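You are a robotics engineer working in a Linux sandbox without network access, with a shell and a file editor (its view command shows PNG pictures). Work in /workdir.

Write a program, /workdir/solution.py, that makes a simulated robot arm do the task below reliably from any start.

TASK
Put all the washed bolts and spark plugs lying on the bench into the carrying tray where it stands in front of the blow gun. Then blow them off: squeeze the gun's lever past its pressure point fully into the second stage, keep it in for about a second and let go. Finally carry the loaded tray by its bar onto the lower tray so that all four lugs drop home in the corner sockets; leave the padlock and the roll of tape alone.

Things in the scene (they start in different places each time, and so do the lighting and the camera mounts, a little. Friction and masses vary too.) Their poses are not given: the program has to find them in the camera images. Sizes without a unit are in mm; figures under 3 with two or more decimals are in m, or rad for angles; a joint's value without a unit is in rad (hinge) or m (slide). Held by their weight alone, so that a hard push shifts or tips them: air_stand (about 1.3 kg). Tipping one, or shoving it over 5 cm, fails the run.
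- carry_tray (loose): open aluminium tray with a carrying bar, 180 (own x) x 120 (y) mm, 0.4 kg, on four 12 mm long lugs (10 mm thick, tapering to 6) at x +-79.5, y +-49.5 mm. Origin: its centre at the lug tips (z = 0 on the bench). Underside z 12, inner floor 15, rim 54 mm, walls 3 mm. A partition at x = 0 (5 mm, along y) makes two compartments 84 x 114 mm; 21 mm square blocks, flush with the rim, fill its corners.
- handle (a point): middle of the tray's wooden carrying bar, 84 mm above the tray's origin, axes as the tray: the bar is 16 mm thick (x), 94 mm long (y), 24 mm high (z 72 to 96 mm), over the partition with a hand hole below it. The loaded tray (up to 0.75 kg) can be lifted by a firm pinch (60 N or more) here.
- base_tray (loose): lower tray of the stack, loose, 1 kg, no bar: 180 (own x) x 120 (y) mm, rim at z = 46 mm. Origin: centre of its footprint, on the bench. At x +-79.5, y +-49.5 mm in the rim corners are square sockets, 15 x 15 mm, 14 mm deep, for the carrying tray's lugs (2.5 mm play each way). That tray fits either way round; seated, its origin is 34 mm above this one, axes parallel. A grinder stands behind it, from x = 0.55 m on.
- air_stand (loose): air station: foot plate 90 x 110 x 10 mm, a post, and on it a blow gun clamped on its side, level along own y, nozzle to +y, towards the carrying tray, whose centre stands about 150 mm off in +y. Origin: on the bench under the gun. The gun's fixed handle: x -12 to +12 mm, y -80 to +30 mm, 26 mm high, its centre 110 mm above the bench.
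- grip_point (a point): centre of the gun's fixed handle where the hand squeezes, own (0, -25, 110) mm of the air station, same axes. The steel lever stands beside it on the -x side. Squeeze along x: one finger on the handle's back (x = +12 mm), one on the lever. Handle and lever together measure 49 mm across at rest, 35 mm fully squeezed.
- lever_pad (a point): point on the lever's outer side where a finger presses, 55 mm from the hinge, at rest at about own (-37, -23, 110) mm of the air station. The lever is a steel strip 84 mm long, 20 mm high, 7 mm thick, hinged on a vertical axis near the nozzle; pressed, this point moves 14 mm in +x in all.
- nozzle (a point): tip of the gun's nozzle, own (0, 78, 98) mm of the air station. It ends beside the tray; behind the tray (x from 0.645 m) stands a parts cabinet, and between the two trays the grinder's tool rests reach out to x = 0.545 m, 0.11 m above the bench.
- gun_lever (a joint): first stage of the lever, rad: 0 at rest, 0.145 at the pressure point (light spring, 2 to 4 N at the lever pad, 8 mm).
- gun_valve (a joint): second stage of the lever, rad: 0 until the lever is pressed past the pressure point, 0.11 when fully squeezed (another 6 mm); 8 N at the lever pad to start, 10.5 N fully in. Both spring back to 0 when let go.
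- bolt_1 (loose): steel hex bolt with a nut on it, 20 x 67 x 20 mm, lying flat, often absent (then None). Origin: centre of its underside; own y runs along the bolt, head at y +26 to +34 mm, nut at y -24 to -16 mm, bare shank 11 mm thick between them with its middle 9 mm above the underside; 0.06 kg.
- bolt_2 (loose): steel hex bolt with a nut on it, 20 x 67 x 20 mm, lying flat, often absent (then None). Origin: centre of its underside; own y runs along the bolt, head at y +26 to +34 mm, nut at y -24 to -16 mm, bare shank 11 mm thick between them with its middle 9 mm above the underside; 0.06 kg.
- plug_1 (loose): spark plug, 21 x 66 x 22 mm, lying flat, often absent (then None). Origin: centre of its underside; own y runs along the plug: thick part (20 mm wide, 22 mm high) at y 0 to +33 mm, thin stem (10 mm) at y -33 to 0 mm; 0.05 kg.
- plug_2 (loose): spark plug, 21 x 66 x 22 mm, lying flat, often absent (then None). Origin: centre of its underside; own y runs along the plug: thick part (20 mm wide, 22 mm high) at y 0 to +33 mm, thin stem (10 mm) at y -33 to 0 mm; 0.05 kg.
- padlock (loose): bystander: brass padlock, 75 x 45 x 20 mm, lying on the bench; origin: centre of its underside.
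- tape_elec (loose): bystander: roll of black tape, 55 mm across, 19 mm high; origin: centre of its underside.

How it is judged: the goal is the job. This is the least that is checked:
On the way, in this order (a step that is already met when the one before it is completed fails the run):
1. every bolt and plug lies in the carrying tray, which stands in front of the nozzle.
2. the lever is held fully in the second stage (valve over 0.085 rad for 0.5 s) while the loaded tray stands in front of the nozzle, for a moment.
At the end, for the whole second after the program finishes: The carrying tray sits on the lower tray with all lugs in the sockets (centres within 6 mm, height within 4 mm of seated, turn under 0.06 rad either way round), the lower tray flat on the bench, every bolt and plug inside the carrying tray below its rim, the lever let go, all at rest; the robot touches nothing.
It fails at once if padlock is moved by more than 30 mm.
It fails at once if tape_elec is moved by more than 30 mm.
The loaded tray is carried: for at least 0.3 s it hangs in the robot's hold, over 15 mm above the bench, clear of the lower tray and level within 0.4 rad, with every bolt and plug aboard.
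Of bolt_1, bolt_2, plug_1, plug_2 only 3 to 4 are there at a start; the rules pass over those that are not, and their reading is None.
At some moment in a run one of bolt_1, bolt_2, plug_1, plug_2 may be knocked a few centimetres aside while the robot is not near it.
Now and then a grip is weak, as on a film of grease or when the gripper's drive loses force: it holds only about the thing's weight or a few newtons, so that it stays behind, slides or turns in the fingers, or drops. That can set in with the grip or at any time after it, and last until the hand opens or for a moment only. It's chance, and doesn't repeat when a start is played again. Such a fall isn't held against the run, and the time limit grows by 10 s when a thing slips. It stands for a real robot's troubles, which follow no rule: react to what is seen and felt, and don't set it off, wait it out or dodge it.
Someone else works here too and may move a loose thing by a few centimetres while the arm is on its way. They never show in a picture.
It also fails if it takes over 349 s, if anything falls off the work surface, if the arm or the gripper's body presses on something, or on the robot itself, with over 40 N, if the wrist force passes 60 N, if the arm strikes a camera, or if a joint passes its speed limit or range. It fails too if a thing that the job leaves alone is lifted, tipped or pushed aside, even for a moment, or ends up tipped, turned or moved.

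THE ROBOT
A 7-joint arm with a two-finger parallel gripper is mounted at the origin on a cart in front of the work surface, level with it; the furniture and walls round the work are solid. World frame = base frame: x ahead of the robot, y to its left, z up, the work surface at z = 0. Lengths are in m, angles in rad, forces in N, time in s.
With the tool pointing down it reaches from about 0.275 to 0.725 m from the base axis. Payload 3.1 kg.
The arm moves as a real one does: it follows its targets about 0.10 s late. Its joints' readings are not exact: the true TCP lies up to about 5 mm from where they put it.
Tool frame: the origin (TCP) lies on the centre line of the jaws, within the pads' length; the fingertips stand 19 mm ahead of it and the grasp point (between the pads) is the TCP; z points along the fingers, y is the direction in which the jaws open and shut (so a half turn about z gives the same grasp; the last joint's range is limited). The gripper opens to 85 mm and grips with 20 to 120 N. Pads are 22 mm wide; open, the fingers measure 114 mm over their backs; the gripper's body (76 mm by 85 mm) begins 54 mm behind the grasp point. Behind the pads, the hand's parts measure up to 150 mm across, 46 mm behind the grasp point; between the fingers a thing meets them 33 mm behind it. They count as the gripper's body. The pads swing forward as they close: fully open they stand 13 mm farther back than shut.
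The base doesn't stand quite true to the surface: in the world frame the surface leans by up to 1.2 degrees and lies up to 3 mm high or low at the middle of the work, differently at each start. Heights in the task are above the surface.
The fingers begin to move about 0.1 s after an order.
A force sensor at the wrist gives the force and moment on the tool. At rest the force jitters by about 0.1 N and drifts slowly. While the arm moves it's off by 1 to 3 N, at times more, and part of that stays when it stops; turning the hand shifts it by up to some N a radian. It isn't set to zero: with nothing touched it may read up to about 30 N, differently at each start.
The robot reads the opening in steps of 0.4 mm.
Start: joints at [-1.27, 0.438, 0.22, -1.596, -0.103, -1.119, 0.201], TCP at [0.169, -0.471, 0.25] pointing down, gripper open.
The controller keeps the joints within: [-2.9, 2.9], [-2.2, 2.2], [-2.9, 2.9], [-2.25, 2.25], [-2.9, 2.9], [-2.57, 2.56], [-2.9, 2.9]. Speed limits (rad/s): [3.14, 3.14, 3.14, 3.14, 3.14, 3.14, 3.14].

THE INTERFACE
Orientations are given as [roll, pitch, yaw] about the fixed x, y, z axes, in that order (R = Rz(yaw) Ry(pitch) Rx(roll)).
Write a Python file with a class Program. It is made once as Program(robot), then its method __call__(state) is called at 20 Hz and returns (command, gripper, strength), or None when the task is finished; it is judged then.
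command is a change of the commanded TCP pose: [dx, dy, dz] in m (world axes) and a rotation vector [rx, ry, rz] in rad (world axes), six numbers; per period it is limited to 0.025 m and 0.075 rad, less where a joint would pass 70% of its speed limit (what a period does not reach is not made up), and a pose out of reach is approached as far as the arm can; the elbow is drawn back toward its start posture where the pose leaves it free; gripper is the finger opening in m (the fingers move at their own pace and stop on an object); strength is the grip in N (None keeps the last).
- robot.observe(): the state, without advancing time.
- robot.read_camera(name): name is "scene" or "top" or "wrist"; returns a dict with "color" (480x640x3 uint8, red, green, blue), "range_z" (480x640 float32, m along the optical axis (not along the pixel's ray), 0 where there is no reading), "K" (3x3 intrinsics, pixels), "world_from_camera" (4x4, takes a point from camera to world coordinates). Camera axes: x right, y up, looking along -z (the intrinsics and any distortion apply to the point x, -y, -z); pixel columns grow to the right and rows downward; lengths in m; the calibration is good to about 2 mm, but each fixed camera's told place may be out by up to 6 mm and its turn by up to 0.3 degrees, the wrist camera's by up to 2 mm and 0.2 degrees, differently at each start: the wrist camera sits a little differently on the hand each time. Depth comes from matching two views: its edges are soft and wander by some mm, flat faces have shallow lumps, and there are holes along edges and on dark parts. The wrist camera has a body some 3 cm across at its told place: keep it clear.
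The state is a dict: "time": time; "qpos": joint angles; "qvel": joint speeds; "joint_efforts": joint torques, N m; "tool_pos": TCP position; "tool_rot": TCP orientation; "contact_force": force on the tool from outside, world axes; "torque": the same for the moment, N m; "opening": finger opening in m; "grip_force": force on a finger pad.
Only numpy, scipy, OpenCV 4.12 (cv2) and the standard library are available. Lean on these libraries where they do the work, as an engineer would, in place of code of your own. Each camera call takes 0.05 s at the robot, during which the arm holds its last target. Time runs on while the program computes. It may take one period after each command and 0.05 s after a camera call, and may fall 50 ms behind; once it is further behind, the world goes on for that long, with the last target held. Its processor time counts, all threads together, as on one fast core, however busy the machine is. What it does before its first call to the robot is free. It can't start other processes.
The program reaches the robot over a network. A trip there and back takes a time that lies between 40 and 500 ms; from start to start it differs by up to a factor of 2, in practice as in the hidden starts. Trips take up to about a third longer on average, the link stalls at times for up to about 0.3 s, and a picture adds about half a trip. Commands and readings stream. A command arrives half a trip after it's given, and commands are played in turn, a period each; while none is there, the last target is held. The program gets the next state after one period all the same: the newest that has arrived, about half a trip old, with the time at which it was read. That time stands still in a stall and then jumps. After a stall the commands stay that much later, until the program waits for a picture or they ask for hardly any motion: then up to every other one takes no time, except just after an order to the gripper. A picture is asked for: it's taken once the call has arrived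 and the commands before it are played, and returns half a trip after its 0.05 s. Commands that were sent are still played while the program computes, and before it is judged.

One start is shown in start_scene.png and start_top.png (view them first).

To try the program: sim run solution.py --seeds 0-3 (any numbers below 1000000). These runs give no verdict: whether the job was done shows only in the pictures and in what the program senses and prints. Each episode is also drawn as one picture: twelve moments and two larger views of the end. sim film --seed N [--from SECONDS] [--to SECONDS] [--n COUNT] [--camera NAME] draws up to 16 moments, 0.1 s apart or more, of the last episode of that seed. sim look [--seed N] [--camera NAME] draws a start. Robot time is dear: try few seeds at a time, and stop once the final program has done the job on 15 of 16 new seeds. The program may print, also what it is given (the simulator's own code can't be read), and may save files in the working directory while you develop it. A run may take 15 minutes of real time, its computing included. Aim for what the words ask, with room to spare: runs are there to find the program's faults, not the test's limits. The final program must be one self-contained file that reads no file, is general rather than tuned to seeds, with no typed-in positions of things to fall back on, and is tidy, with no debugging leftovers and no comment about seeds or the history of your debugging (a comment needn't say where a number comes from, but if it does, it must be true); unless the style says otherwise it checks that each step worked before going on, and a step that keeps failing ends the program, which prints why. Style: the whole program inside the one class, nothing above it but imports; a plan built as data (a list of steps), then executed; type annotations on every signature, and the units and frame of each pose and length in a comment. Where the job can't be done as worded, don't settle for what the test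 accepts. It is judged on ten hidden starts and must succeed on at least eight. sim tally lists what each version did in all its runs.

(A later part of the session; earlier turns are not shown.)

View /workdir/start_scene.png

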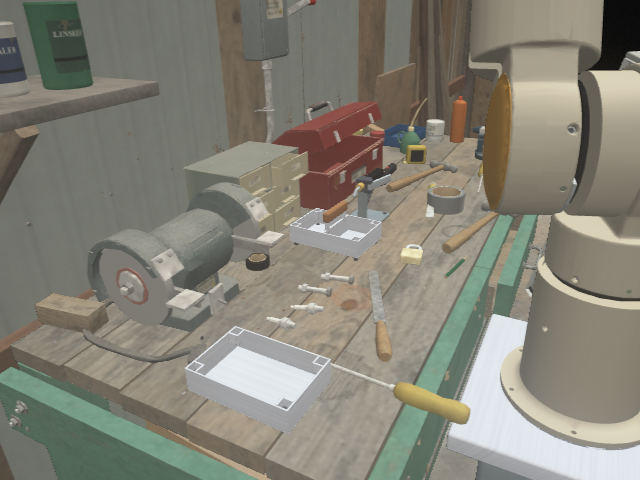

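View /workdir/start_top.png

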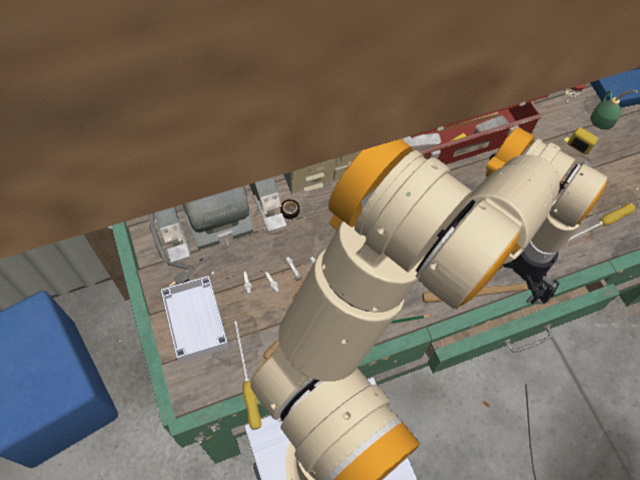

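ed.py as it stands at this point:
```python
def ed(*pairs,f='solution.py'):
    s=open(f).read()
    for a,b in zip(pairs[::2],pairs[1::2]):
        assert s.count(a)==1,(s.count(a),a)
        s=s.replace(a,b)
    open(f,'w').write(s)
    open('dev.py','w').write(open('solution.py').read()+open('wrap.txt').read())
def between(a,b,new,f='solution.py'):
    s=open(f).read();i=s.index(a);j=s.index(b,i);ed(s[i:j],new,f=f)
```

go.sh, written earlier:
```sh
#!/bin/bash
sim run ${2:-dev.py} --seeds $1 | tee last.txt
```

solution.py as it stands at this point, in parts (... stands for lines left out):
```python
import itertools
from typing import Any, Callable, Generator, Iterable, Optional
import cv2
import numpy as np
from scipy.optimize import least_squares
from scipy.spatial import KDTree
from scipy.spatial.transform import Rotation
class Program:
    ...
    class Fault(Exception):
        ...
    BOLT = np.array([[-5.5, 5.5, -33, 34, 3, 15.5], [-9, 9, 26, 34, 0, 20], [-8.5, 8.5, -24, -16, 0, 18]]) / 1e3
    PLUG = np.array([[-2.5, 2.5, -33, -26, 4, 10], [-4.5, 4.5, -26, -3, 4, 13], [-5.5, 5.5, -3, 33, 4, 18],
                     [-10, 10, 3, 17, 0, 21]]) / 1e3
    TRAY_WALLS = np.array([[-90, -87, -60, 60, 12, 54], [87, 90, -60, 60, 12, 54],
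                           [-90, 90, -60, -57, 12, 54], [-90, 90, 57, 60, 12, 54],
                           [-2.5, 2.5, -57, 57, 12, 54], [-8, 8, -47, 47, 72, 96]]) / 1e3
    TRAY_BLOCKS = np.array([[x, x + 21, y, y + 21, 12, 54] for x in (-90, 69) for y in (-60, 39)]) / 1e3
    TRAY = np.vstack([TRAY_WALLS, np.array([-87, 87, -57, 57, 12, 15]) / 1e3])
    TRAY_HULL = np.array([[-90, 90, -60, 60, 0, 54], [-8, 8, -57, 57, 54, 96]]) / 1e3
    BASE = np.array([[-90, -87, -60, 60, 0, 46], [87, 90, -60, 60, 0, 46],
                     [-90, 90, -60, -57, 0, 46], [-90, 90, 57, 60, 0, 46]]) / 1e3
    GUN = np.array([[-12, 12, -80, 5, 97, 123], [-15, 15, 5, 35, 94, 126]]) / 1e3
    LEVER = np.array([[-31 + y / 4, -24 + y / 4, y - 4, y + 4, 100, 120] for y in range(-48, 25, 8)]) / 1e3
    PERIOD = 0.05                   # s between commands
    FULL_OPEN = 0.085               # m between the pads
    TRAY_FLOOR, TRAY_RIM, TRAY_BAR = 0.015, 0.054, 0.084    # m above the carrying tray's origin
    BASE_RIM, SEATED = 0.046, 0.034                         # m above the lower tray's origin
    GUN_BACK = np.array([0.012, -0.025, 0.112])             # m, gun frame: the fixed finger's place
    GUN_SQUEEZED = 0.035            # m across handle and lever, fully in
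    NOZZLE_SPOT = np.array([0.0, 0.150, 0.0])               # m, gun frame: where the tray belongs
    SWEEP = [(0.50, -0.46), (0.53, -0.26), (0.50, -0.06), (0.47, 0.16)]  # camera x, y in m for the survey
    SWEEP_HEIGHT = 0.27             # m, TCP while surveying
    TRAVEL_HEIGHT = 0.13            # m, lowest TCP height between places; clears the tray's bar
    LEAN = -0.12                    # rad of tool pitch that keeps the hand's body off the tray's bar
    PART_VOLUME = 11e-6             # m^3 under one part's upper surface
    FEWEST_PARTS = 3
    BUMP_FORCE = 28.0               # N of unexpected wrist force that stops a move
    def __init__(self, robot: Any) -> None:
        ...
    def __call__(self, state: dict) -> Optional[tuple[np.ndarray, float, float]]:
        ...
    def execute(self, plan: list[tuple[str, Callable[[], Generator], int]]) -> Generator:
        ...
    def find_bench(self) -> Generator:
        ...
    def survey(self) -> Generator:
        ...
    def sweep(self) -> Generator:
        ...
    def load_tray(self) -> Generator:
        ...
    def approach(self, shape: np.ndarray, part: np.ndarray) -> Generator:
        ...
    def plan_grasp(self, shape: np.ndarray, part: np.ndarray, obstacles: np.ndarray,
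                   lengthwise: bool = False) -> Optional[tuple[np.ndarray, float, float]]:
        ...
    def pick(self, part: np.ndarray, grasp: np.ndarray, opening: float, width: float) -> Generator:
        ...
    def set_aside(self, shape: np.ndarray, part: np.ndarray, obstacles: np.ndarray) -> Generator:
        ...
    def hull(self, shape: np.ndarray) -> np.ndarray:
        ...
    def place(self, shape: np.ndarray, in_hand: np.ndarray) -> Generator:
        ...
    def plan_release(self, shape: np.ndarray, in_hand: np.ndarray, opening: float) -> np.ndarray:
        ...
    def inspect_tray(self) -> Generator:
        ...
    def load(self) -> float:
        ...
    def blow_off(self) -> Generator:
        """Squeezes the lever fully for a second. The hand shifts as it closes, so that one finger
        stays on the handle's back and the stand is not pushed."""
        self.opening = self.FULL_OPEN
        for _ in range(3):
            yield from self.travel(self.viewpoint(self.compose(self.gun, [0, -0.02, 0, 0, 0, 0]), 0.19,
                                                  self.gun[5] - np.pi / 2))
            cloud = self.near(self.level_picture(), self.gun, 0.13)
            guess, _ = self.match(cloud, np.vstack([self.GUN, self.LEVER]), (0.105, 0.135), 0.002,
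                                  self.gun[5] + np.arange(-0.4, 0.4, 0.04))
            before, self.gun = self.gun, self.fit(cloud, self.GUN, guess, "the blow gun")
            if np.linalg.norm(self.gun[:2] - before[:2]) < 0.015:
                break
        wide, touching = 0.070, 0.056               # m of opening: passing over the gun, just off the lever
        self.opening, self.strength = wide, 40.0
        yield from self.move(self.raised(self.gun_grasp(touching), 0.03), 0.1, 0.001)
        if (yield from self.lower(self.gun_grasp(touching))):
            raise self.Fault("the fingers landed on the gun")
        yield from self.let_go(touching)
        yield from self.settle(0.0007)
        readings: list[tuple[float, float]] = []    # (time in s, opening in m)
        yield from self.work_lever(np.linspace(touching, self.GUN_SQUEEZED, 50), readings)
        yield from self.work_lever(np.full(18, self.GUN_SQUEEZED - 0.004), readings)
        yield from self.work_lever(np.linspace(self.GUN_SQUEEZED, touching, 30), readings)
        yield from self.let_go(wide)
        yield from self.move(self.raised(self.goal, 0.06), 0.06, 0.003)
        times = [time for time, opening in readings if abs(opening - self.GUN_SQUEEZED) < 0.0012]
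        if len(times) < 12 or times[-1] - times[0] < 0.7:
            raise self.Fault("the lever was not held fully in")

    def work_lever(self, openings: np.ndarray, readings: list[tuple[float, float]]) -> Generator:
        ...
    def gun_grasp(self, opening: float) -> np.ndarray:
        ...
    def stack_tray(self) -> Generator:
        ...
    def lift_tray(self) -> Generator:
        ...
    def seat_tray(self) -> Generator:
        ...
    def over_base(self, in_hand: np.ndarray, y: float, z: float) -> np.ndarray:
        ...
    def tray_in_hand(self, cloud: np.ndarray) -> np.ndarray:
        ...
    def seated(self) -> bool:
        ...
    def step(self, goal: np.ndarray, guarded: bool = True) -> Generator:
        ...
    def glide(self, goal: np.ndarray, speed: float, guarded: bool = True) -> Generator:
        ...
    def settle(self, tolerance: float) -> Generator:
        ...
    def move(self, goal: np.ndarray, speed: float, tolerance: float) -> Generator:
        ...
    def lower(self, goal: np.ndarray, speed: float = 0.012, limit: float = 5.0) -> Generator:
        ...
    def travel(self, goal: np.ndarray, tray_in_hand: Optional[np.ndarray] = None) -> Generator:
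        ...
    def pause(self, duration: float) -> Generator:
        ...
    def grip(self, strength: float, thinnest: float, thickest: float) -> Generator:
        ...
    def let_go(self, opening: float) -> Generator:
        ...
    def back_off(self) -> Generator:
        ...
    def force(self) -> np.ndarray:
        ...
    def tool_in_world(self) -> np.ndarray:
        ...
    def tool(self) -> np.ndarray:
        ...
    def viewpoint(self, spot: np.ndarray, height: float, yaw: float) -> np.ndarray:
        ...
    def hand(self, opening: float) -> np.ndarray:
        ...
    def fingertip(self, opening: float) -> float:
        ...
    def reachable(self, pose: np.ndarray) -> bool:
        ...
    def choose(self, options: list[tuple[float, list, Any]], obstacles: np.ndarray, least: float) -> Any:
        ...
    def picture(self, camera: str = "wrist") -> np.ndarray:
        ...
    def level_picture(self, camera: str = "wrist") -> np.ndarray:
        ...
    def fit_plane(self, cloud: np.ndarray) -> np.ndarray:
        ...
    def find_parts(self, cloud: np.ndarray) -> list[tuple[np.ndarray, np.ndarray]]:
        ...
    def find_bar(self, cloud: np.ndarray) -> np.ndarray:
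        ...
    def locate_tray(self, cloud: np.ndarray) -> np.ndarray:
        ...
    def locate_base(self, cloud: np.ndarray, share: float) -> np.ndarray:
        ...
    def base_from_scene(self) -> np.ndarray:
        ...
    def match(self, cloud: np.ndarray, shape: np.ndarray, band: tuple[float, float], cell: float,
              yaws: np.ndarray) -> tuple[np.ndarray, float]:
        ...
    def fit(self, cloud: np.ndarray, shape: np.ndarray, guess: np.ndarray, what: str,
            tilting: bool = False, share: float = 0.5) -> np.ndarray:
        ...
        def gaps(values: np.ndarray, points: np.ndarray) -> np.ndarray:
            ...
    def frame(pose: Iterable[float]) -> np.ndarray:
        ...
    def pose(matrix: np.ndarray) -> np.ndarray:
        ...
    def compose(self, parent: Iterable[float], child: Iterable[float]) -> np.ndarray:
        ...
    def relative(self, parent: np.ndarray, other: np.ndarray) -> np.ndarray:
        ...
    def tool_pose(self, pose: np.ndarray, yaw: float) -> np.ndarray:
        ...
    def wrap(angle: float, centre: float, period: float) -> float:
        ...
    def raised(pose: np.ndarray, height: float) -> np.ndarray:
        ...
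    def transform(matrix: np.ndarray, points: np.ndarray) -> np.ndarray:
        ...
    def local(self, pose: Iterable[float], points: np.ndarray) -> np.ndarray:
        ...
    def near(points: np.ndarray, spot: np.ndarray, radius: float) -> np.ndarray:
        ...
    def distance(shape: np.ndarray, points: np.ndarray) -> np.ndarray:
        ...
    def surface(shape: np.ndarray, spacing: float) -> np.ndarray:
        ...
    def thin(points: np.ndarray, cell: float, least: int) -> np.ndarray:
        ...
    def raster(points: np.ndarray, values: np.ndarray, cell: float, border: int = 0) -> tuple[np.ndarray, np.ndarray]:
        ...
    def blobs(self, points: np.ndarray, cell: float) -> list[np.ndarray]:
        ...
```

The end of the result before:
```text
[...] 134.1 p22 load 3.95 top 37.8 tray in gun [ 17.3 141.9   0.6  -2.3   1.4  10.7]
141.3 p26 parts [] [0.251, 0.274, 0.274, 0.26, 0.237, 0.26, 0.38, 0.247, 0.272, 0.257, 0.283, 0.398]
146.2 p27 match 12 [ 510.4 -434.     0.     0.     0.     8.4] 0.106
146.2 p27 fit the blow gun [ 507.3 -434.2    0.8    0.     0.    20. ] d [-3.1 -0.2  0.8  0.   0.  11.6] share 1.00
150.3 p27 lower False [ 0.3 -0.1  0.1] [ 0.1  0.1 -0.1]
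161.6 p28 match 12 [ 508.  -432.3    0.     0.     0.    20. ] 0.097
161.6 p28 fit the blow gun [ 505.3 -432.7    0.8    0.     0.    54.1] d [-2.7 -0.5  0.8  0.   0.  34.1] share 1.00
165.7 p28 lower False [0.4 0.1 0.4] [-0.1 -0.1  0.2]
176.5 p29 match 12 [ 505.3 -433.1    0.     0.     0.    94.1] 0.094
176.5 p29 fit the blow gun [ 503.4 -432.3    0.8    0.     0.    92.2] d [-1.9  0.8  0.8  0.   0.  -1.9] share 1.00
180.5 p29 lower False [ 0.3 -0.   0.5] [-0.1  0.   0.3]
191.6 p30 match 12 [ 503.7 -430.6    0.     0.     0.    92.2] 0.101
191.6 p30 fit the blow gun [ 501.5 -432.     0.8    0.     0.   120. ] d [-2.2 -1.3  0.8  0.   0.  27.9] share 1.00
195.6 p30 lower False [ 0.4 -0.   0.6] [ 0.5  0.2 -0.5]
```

```bash
cd /workdir; cat > lg.py <<'E'
import pickle,sys,numpy as np
np.set_printoptions(precision=1,suppress=True,linewidth=200)
log=pickle.load(open('d/r%s.pkl'%sys.argv[1],'rb'))
for st,t,o,w,f in log[::int(sys.argv[4])]:
    if float(sys.argv[2])<st['time']<float(sys.argv[3]): print('%.2f'%st['time'],t*1e3,(st['tool_pos']-t)*1e3,'op %.1f %.1f g %.1f'%(o*1e3,st['opening']*1e3,st['grip_force']),st['contact_force']-f,w[-24:])
E
python3 lg.py 16129 149.5 157 2
```

```text
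149.57 [ 493.7 -459.6  119.3] [1.2 0.5 3.6] op 70.0 69.8 g 0.0 [-0.1  0.2  0.4] blow_off/lower/lower
149.68 [ 493.7 -459.6  118.2] [1.2 0.5 3.5] op 70.0 69.8 g 0.0 [-0.   0.2  0.2] blow_off/lower/lower
149.77 [ 493.7 -459.6  117. ] [0.8 0.2 3.7] op 70.0 69.8 g 0.0 [-0.2  0.2  0.3] blow_off/lower/lower
149.88 [ 493.7 -459.6  115.8] [0.6 0.1 3.6] op 70.0 69.8 g 0.0 [ 0.4  0.2 -0.3] blow_off/lower/lower
149.97 [ 493.7 -459.6  114.6] [ 0.5 -0.   3.6] op 70.0 69.8 g 0.0 [-0. -0. -0.] blow_off/lower/lower
150.07 [ 493.6 -459.6  114.1] [ 0.4 -0.1  3. ] op 70.0 69.8 g 0.0 [-0.   0.2 -0.1] blow_off/lower/lower
150.18 [ 493.6 -459.6  114.1] [ 0.4 -0.1  1.9] op 70.0 69.8 g 0.0 [-0.5 -0.1 -0. ] blow_off/lower/lower
150.27 [ 493.6 -459.6  114.1] [ 0.4 -0.1  0.8] op 70.0 69.8 g 0.0 [-0.4  0.1 -0.1] blow_off/lower/lower
150.38 [ 493.6 -459.6  114.1] [ 0.2  0.  -0.2] op 56.0 69.8 g 0.0 [-0.2  0.1 -0.1] blow_off/let_go
150.47 [ 493.6 -459.6  114.1] [ 0.3 -0.1 -0.1] op 56.0 69.8 g 0.0 [0.  0.  0.2] blow_off/let_go
150.57 [ 493.6 -459.6  114.1] [ 0.2 -0.1 -0.2] op 56.0 69.8 g 0.0 [-0.1  0.2  0.1] blow_off/let_go
150.68 [ 493.6 -459.6  114.1] [ 0.3 -0.2 -0.1] op 56.0 59.3 g 0.0 [0.1 0.2 0.1] blow_off/let_go
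150.78 [ 493.6 -459.6  114.1] [ 1.  -0.3  0.1] op 56.0 56.2 g 0.9 [2.1 0.1 1.8] blow_off/settle
150.87 [ 493.6 -459.6  114.1] [ 0.9 -0.3  0. ] op 56.0 56.2 g 1.1 [2.3 0.4 0.5] blow_off/settle
150.97 [ 493.6 -459.6  114.1] [ 0.7 -0.4  0. ] op 56.0 56.2 g 1.1 [2.2 1.2 1.9] blow_off/settle
151.07 [ 493.6 -459.6  114.1] [ 0.7 -0.4 -0. ] op 56.0 56.2 g 1.5 [3.  0.6 2.5] blow_off/settle
151.18 [ 493.6 -459.6  114.1] [ 0.4 -0.6 -0.1] op 56.0 56.2 g 1.2 [2.4 1.  2.3] blow_off/settle
151.27 [ 493.6 -459.6  114.1] [ 0.3 -0.6 -0.1] op 56.0 56.2 g 1.3 [2.8 0.7 2. ] blow_off/settle
151.38 [ 493.6 -459.6  114.1] [ 0.3 -0.6 -0.1] op 56.0 56.2 g 1.3 [2.8 0.8 2.1] blow_off/settle
151.47 [ 493.6 -459.6  114.1] [ 0.3 -0.6 -0.1] op 56.0 56.2 g 1.3 [2.9 0.9 2.3] blow_off/settle
151.57 [ 493.6 -459.6  114.1] [ 0.3 -0.6 -0.1] op 56.0 56.2 g 1.4 [0. 0. 0.] blow_off/work_lever
151.68 [ 494.1 -459.6  114. ] [-0.1 -0.6 -0.1] op 55.1 56.2 g 1.4 [ 0.4 -0.1  0.1] blow_off/work_lever
151.78 [ 494.5 -459.6  114. ] [-0.6 -0.7 -0.1] op 54.3 56.2 g 1.4 [ 0.5 -0.1  0.2] blow_off/work_lever
151.88 [ 494.9 -459.6  114. ] [-1.1 -0.7 -0.2] op 53.4 56.2 g 1.0 [-0.6 -0.6 -0.7] blow_off/work_lever
151.97 [ 495.4 -459.6  114. ] [-1.4 -0.6 -0. ] op 52.6 55.1 g 1.1 [-0.1 -1.7 -0.6] blow_off/work_lever
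152.07 [ 495.8 -459.6  114. ] [-2.  -0.3  0. ] op 51.7 54.4 g 1.1 [-0.2 -2.  -0.6] blow_off/work_lever
152.18 [ 496.2 -459.6  114. ] [-2.5  0.1 -0.3] op 50.9 53.4 g 1.1 [-0.4 -1.6 -0.5] blow_off/work_lever
152.28 [ 496.6 -459.6  114. ] [-2.5  0.2 -0.6] op 50.0 52.7 g 0.7 [-0.9 -0.1 -1. ] blow_off/work_lever
152.38 [ 497.1 -459.6  114. ] [-2.6  0.  -0.6] op 49.1 51.9 g 1.8 [-1.8  1.2 -1.1] blow_off/work_lever
152.47 [ 497.5 -459.6  114. ] [-2.6 -0.3 -0.6] op 48.3 50.9 g 1.8 [-1.9  1.3 -2. ] blow_off/work_lever
152.57 [ 497.9 -459.5  114. ] [-2.6 -0.7 -0.4] op 47.4 50.2 g 1.7 [-2.   1.4 -2.2] blow_off/work_lever
152.67 [ 498.4 -459.5  114. ] [-2.7 -1.1 -0.3] op 46.6 49.1 g 2.0 [-2.3  1.  -1.9] blow_off/work_lever
152.78 [ 498.8 -459.5  114. ] [-2.7 -1.5 -0.1] op 45.7 48.4 g 2.0 [-2.6  1.7 -1.9] blow_off/work_lever
152.88 [ 499.2 -459.5  114. ] [-2.6 -1.6  0. ] op 44.9 47.4 g 1.6 [-3.8 -0.4 -1.8] blow_off/work_lever
152.97 [ 499.6 -459.5  114. ] [-2.6 -1.8  0.2] op 44.0 46.7 g 1.5 [-4.9 -1.7 -1.6] blow_off/work_lever
153.07 [ 500.1 -459.5  114. ] [-2.2 -1.6  0.2] op 43.1 45.6 g 1.8 [-4.8 -2.3 -1.3] blow_off/work_lever
153.17 [ 500.5 -459.5  113.9] [-1.6 -1.2  0.3] op 42.3 44.9 g 2.1 [-4.9 -2.7 -0.3] blow_off/work_lever
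153.28 [ 500.9 -459.5  113.9] [-1.2 -0.8  0.3] op 41.4 44.2 g 2.2 [-4.9 -3.1 -0.3] blow_off/work_lever
153.38 [ 501.4 -459.5  113.9] [-1.1 -0.7  0.4] op 40.6 43.2 g 2.4 [-4.7 -3.2  0.4] blow_off/work_lever
153.47 [ 501.8 -459.5  113.9] [-1.  -0.6  0.3] op 39.7 42.5 g 2.6 [-4.5 -3.1  1. ] blow_off/work_lever
153.57 [ 502.2 -459.5  113.9] [-1.  -0.6  0.4] op 38.9 41.8 g 6.1 [-4.9 -3.3  2. ] blow_off/work_lever
153.68 [ 502.6 -459.5  113.9] [-1.  -0.6  0.5] op 38.0 40.7 g 6.5 [-4.7 -3.2  3.2] blow_off/work_lever
153.78 [ 503.1 -459.4  113.9] [-0.9 -0.6  0.5] op 37.1 40.0 g 6.7 [-4.8 -3.1  3.3] blow_off/work_lever
153.88 [ 503.5 -459.4  113.9] [-0.9 -0.7  0.6] op 36.3 39.0 g 7.0 [-4.6 -3.3  3.4] blow_off/work_lever
153.97 [ 503.9 -459.4  113.9] [-0.9 -0.7  0.6] op 35.4 38.3 g 7.2 [-4.7 -3.3  3.9] blow_off/work_lever
154.07 [ 504.1 -459.4  113.9] [-0.7 -0.8  0.7] op 31.0 37.2 g 7.4 [-4.9 -3.3  4.2] blow_off/work_lever
154.18 [ 504.1 -459.4  113.9] [-0.2 -0.8  0.7] op 31.0 36.5 g 7.7 [-4.9 -3.1  4.6] blow_off/work_lever
154.28 [ 504.1 -459.4  113.9] [ 0.2 -0.8  0.8] op 31.0 35.8 g 7.9 [-4.9 -3.4  4.9] blow_off/work_lever
154.37 [ 504.1 -459.4  113.9] [ 1.2 -0.9  1. ] op 31.0 33.0 g 31.5 [-0.6 -1.8 13.2] blow_off/work_lever
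154.47 [ 504.1 -459.4  113.9] [ 1.3 -0.7  1.1] op 31.0 32.6 g 40.7 [-2.3 -2.4  7.4] blow_off/work_lever
154.57 [ 504.1 -459.4  113.9] [ 1.3 -0.7  1.1] op 31.0 32.6 g 40.4 [-2.9 -3.2  8.1] blow_off/work_lever
154.68 [ 504.1 -459.4  113.9] [ 1.3 -0.7  1.1] op 31.0 32.6 g 40.3 [-3.2 -3.4  7.7] blow_off/work_lever
154.78 [ 504.1 -459.4  113.9] [ 1.3 -0.7  1.1] op 31.0 32.6 g 40.4 [-3.  -3.1  7.6] blow_off/work_lever
154.88 [ 504.1 -459.4  113.9] [ 1.3 -0.7  1.1] op 31.0 32.6 g 40.5 [-2.8 -2.8  7.7] blow_off/work_lever
154.97 [ 504.1 -459.4  113.9] [ 1.3 -0.7  1.1] op 35.0 32.6 g 40.5 [-2.7 -2.9  7.9] blow_off/work_lever
155.07 [ 503.4 -459.4  113.9] [ 2.  -0.7  1.1] op 36.4 32.6 g 40.4 [-2.9 -3.1  7.8] blow_off/work_lever
155.18 [ 502.7 -459.5  113.9] [ 2.8 -0.7  1.1] op 37.9 32.6 g 40.4 [-2.9 -3.1  7.7] blow_off/work_lever
155.28 [ 502.  -459.5  113.9] [ 3.  -0.5  0.7] op 39.3 34.7 g 8.3 [-5.2 -2.7  6.6] blow_off/work_lever
155.38 [ 501.2 -459.5  113.9] [ 3.5 -0.3  0.5] op 40.8 36.5 g 7.1 [-5.6 -2.1  4. ] blow_off/work_lever
155.47 [ 500.5 -459.5  113.9] [ 4.2 -0.1  0.3] op 42.2 37.9 g 7.3 [-4.9 -2.7  4.7] blow_off/work_lever
155.57 [ 499.8 -459.5  114. ] [ 4.4  0.4 -0. ] op 43.7 39.3 g 7.5 [-2.8 -4.1  8. ] blow_off/work_lever
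155.68 [ 499.1 -459.5  114. ] [ 4.7  1.1 -0.9] op 45.1 40.7 g 6.7 [-3.5 -3.8  8.9] blow_off/work_lever
155.78 [ 498.4 -459.5  114. ] [ 5.   2.  -2.3] op 46.6 42.1 g 3.7 [-3.1 -3.   3.8] blow_off/work_lever
155.88 [ 497.6 -459.6  114. ] [ 5.   2.7 -3.2] op 48.0 43.5 g 3.4 [-3.  -2.9  2.9] blow_off/work_lever
155.97 [ 496.9 -459.6  114. ] [ 5.   3.2 -3.4] op 49.5 44.9 g 2.9 [-2.8 -3.6 -0.5] blow_off/work_lever
156.07 [ 496.2 -459.6  114. ] [ 5.1  4.1 -3.1] op 50.9 46.7 g 2.9 [-2.1 -2.1 -5.5] blow_off/work_lever
156.17 [ 495.5 -459.6  114. ] [ 4.8  4.  -2.6] op 52.4 47.7 g 2.7 [-1.3  0.4 -7.4] blow_off/work_lever
156.28 [ 494.7 -459.6  114. ] [ 3.7  2.3 -1.3] op 53.8 49.5 g 2.0 [-1.6  0.5 -6.1] blow_off/work_lever
156.37 [ 494.  -459.6  114. ] [ 3.1  0.9 -0.5] op 55.3 50.9 g 1.7 [-2.   0.8 -5.4] blow_off/work_lever
156.47 [ 493.6 -459.6  114.1] [ 2.6 -0.2  0.3] op 70.0 52.3 g 0.7 [-1.5 -0.8 -3.6] blow_off/let_go
156.57 [ 493.6 -459.6  114.1] [ 1.7 -0.4  0.3] op 70.0 53.7 g 0.9 [-1.3 -1.  -3.6] blow_off/let_go
156.68 [ 493.6 -459.6  114.1] [ 0.8 -0.4  0.2] op 70.0 55.1 g 0.9 [-1.1 -1.3 -3.7] blow_off/let_go
156.78 [ 493.6 -459.6  114.1] [-0.  -0.4  0.2] op 70.0 59.7 g 0.0 [-2.8 -0.7 -2.1] blow_off/let_go
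156.88 [ 493.7 -459.6  114.4] [-0.1 -0.4 -0.1] op 70.0 69.8 g 0.0 [-2.8 -0.8 -2.3] blow_off/move/glide
156.97 [ 493.7 -459.6  116.6] [-0.1 -0.3 -2.4] op 70.0 69.8 g 0.0 [-2.6 -0.9 -2.6] blow_off/move/glide
```

```bash
cd /workdir; python3 - <<'E'
from ed import *
ed("abs(opening - self.GUN_SQUEEZED) < 0.0012]","-0.005 < opening - self.GUN_SQUEEZED < 0.001]  # pads give",
"wide, touching = 0.070, 0.056","wide, touching = 0.072, 0.058",
"self.opening, self.strength = wide, 40.0","self.opening, self.strength = wide, 30.0",
"self.GUN_SQUEEZED, 50)","self.GUN_SQUEEZED, 70)","touching, 30)","touching, 70)",
"        if len(times) < 12 or","        if self.pinched < 0 or",
"self.pinched < 0","len(times) < 10",
"np.full(18, self.GUN_SQUEEZED - 0.004)","np.full(18, self.GUN_SQUEEZED - 0.007)")
E
./go.sh 2-3; for f in $(ls -t d/r*.txt | head -2); do echo $f; grep -A40 'blow gun' $f; done
```

```text
seed 2: ran (189.39 s, 16.99 s of it while the program computed)
  peaks (forces smoothed over 0.04 s; joint_speed as a share of its limit): {'wrist_N': 6.6, 'joint_speed': 0.39}; upsets: ['bolt_1 was moved 19 mm at 14.1 s', 'plug_2 knocked at 52.3 s']
  printed:
    tag 86614
      0.6 s  find the bench: done
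     12.7 s  survey the bench: done
     76.6 s  load the tray: the load slipped out of the fingers
    120.5 s  load the tray: a part is missing from the tray
    133.4 s  load the tray: a part is missing from the tray
    146.2 s  load the tray: a part is missing from the tray
    159.0 s  load the tray: a part is missing from the tray
    172.0 s  load the tray: a part is missing from the tray
    185.2 s  load the tray: a part is missing from the tray
    Stopped: could not load the tray in 7 attempts.
seed 3: ran (313.03 s, 15.52 s of it while the program computed)
  peaks (forces smoothed over 0.04 s; joint_speed as a share of its limit): {'wrist_N': 15.83, 'joint_speed': 0.38}; upsets: ['bolt_1 was moved 25 mm at 8.5 s', 'plug_2 knocked at 40.7 s']
  printed:
    tag 28256
      0.6 s  find the bench: done
     15.4 s  survey the bench: done
     77.9 s  load the tray: the load slipped out of the fingers
    128.8 s  load the tray: done
    148.5 s  blow off the parts: done
    seated False [-2.1  1.1 32.4  3.6 -1.9 -2.1] load 2.96/3 top 38
    183.6 s  stack the tray: the tray does not sit in the sockets
    seated False [-1.6  1.8 34.2  2.3 -1.  -3.9] load 2.98/3 top 37
    215.1 s  stack the tray: the tray does not sit in the sockets
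    seated False [-1.3  1.  34.2  3.5 -2.6 -4.9] load 2.92/3 top 38
    246.5 s  stack the tray: the tray does not sit in the sockets
    seated False [-1.3  1.1 34.2  1.4 -2.4 -2.6] load 2.91/3 top 38
    278.3 s  stack the tray: the tray does not sit in the sockets
    seated False [-1.5  1.3 34.2  3.5 -1.8 -2.6] load 2.91/3 top 57
    309.6 s  stack the tray: the tray does not sit in the sockets
    Stopped: could not stack the tray in 5 attempts.
seed 2 drawn, picture: /workdir/pics/film_7_2.png
seed 3 drawn, picture: /workdir/pics/film_7_3.png
2 run
d/r28256.txt
133.7 p28 fit the blow gun [ 502.1 -454.1    0.7    0.     0.    37. ] d [ -1.3  -0.3   0.7   0.    0.  -11.4] share 1.00
137.8 p28 lower False [0.1 0.1 0.5] [-0.3 -0.   0.2]
150.5 p29 fit the carrying tray [ 503.6 -305.8    0.5   -2.1    2.5  -59.7] d [0.2 1.9 0.4 3.  2.5 4.5] share 0.86
150.5 p29 load 2.87 top 37.9 tray in gun [  7.  148.2  -0.1  -2.1   2.5 -96.7]
156.8 p30 fit the carrying tray [ 505.4 -306.5    0.7   -2.5    2.   -57.9] d [-0.3  0.1  0.5 -0.2  2.   9. ] share 0.78
161.4 p30 lower False [-0.   0.   0.5] [-0.2 -0.3  0.1]
162.3 p30 grip 14.7 98 [-0.  -0.1 -0.2]
164.4 p31 fit the tray in the hand [ 485.  -277.5   25.9   -2.4    4.6  -55.9] d [ 1.   0.2 -0.2  0.5  3.   3.4] share 0.55
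164.4 p31 inhand [    0.3     1.     84.2 -3141.1    -3.   1567.3]
164.8 p32 match 8 [425.4 177.9   0.    0.    0.   29.2] 0.072
164.8 p32 fit the lower tray [425.3 177.4  -1.5   0.    0.   11.5] d [ -0.1  -0.5  -1.5   0.    0.  -17.7] share 1.00
164.8 p32 choose -0.014 cost 1.0 gap 10.8 cpu 0.01 [ 478.3 -265.7  152.6 3143.5    2.5 1514.3]
169.1 p33 match 8 [425.3 177.    0.    0.    0.   29.2] 0.37
169.1 p33 fit the lower tray [425.1 177.2  -1.2   0.    0.    7.2] d [ -0.2   0.2  -1.2   0.    0.  -22. ] share 0.67
169.5 p34 fit the tray in the hand [424.6 132.8  68.7  -2.5  -0.1  -2.8] d [ 1.  -0.2  0.1 -1.7  3.2  3.6] share 0.55
169.5 p34 inhand [  -0.2    1.    83.9 3139.9   -3.2 1567.2]
169.5 p34 fit the lower tray [426.1 172.1   2.1   0.    0.   -2.3] d [ 1.7 -1.1  1.4  0.   0.   5.2] share 0.44
175.1 p34 lower True [ 0.1 -0.1  0.9] [-1.3  0.6 16.1]
183.2 p35 fit the carrying tray [424.1 173.3  34.5   3.6  -1.9  -4.4] d [ 0.4  0.8  0.4  3.  -1.9 10. ] share 0.86
183.2 p35 load 2.96 top 37.6 tray in gun [-54.8 629.8  33.9   3.6  -1.9 -41.4]
183.6 p36 match 8 [421.  178.5   0.    0.    0.   29.2] 0.634
183.6 p36 fit the lower tray [424.9 177.4   3.3   0.    0.    9.1] d [  3.9  -1.1   3.3   0.    0.  -20.1] share 0.68
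186.2 p37 fit the carrying tray [424.  173.2  34.6   2.8  -0.9  -4.1] d [-0.1  0.7  0.4  1.9 -0.9 -0.3] share 0.86
186.2 p37 load 2.94 top 37.3 tray in gun [-54.8 629.8  33.9   2.8  -0.9 -41.1]
192.2 p38 fit the carrying tray [425.7 172.2  34.7  -1.1  -1.2  -6.3] d [ 0.  -1.   0.5 -2.9 -1.2 -3.6] share 0.77
196.8 p38 lower False [0.5 0.4 0.7] [0.1 0.2 0.1]
197.8 p38 grip 14.7 98 [-2.  -0.9  3.5]
199.1 p39 fit the tray in the hand [426.4 172.9  59.5   2.2  -0.7  -2.4] d [ 1.   0.4 -0.2  3.4  0.4  2.8] share 0.54
199.1 p39 inhand [    0.4     1.     84.2 -3138.2    -0.3  1568. ]
199.4 p40 match 8 [425.2 179.2   0.    0.    0.   29.2] 0.435
199.4 p40 fit the lower tray [424.9 177.3  -1.2   0.    0.   12.6] d [ -0.3  -1.9  -1.2   0.    0.  -16.6] share 0.59
201.0 p41 match 8 [424.9 176.1   0.    0.    0.   29.2] 0.365
201.0 p41 fit the lower tray [425.  177.4  -0.9   0.    0.   11.4] d [  0.1   1.3  -0.9   0.    0.  -17.8] share 0.68
201.4 p42 fit the tray in the hand [424.7 132.6  69.2   0.8   0.1  -3.4] d [ 1.1 -0.4 -0.1  3.4  1.7  2.7] share 0.55
201.4 p42 inhand [   -0.3     1.1    84.1 -3138.2    -1.6  1568.1]
201.4 p42 fit the lower tray [426.  170.8   0.3   0.    0.   -2.4] d [ 1.7 -2.6 -0.7  0.   0.   0.9] share 0.44
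206.6 p42 lower True [0.2 0.  1. ] [-5.1  0.3 20.7]
214.7 p43 fit the carrying tray [424.4 172.6  34.5   2.3  -1.   -6.3] d [ 0.4  0.6  0.3  3.9 -1.  -6.1] share 0.86
214.7 p43 load 2.98 top 37.5 tray in gun [-54.4 629.2  33.9   2.3  -1.  -43.3]
215.1 p44 match 8 [421.2 177.4   0.    0.    0.   29.2] 0.693
215.1 p44 fit the lower tray [425.2 177.2   3.1   0.    0.   11.1] d [  4.   -0.2   3.1   0.    0.  -18.1] share 0.65
d/r86614.txt
```

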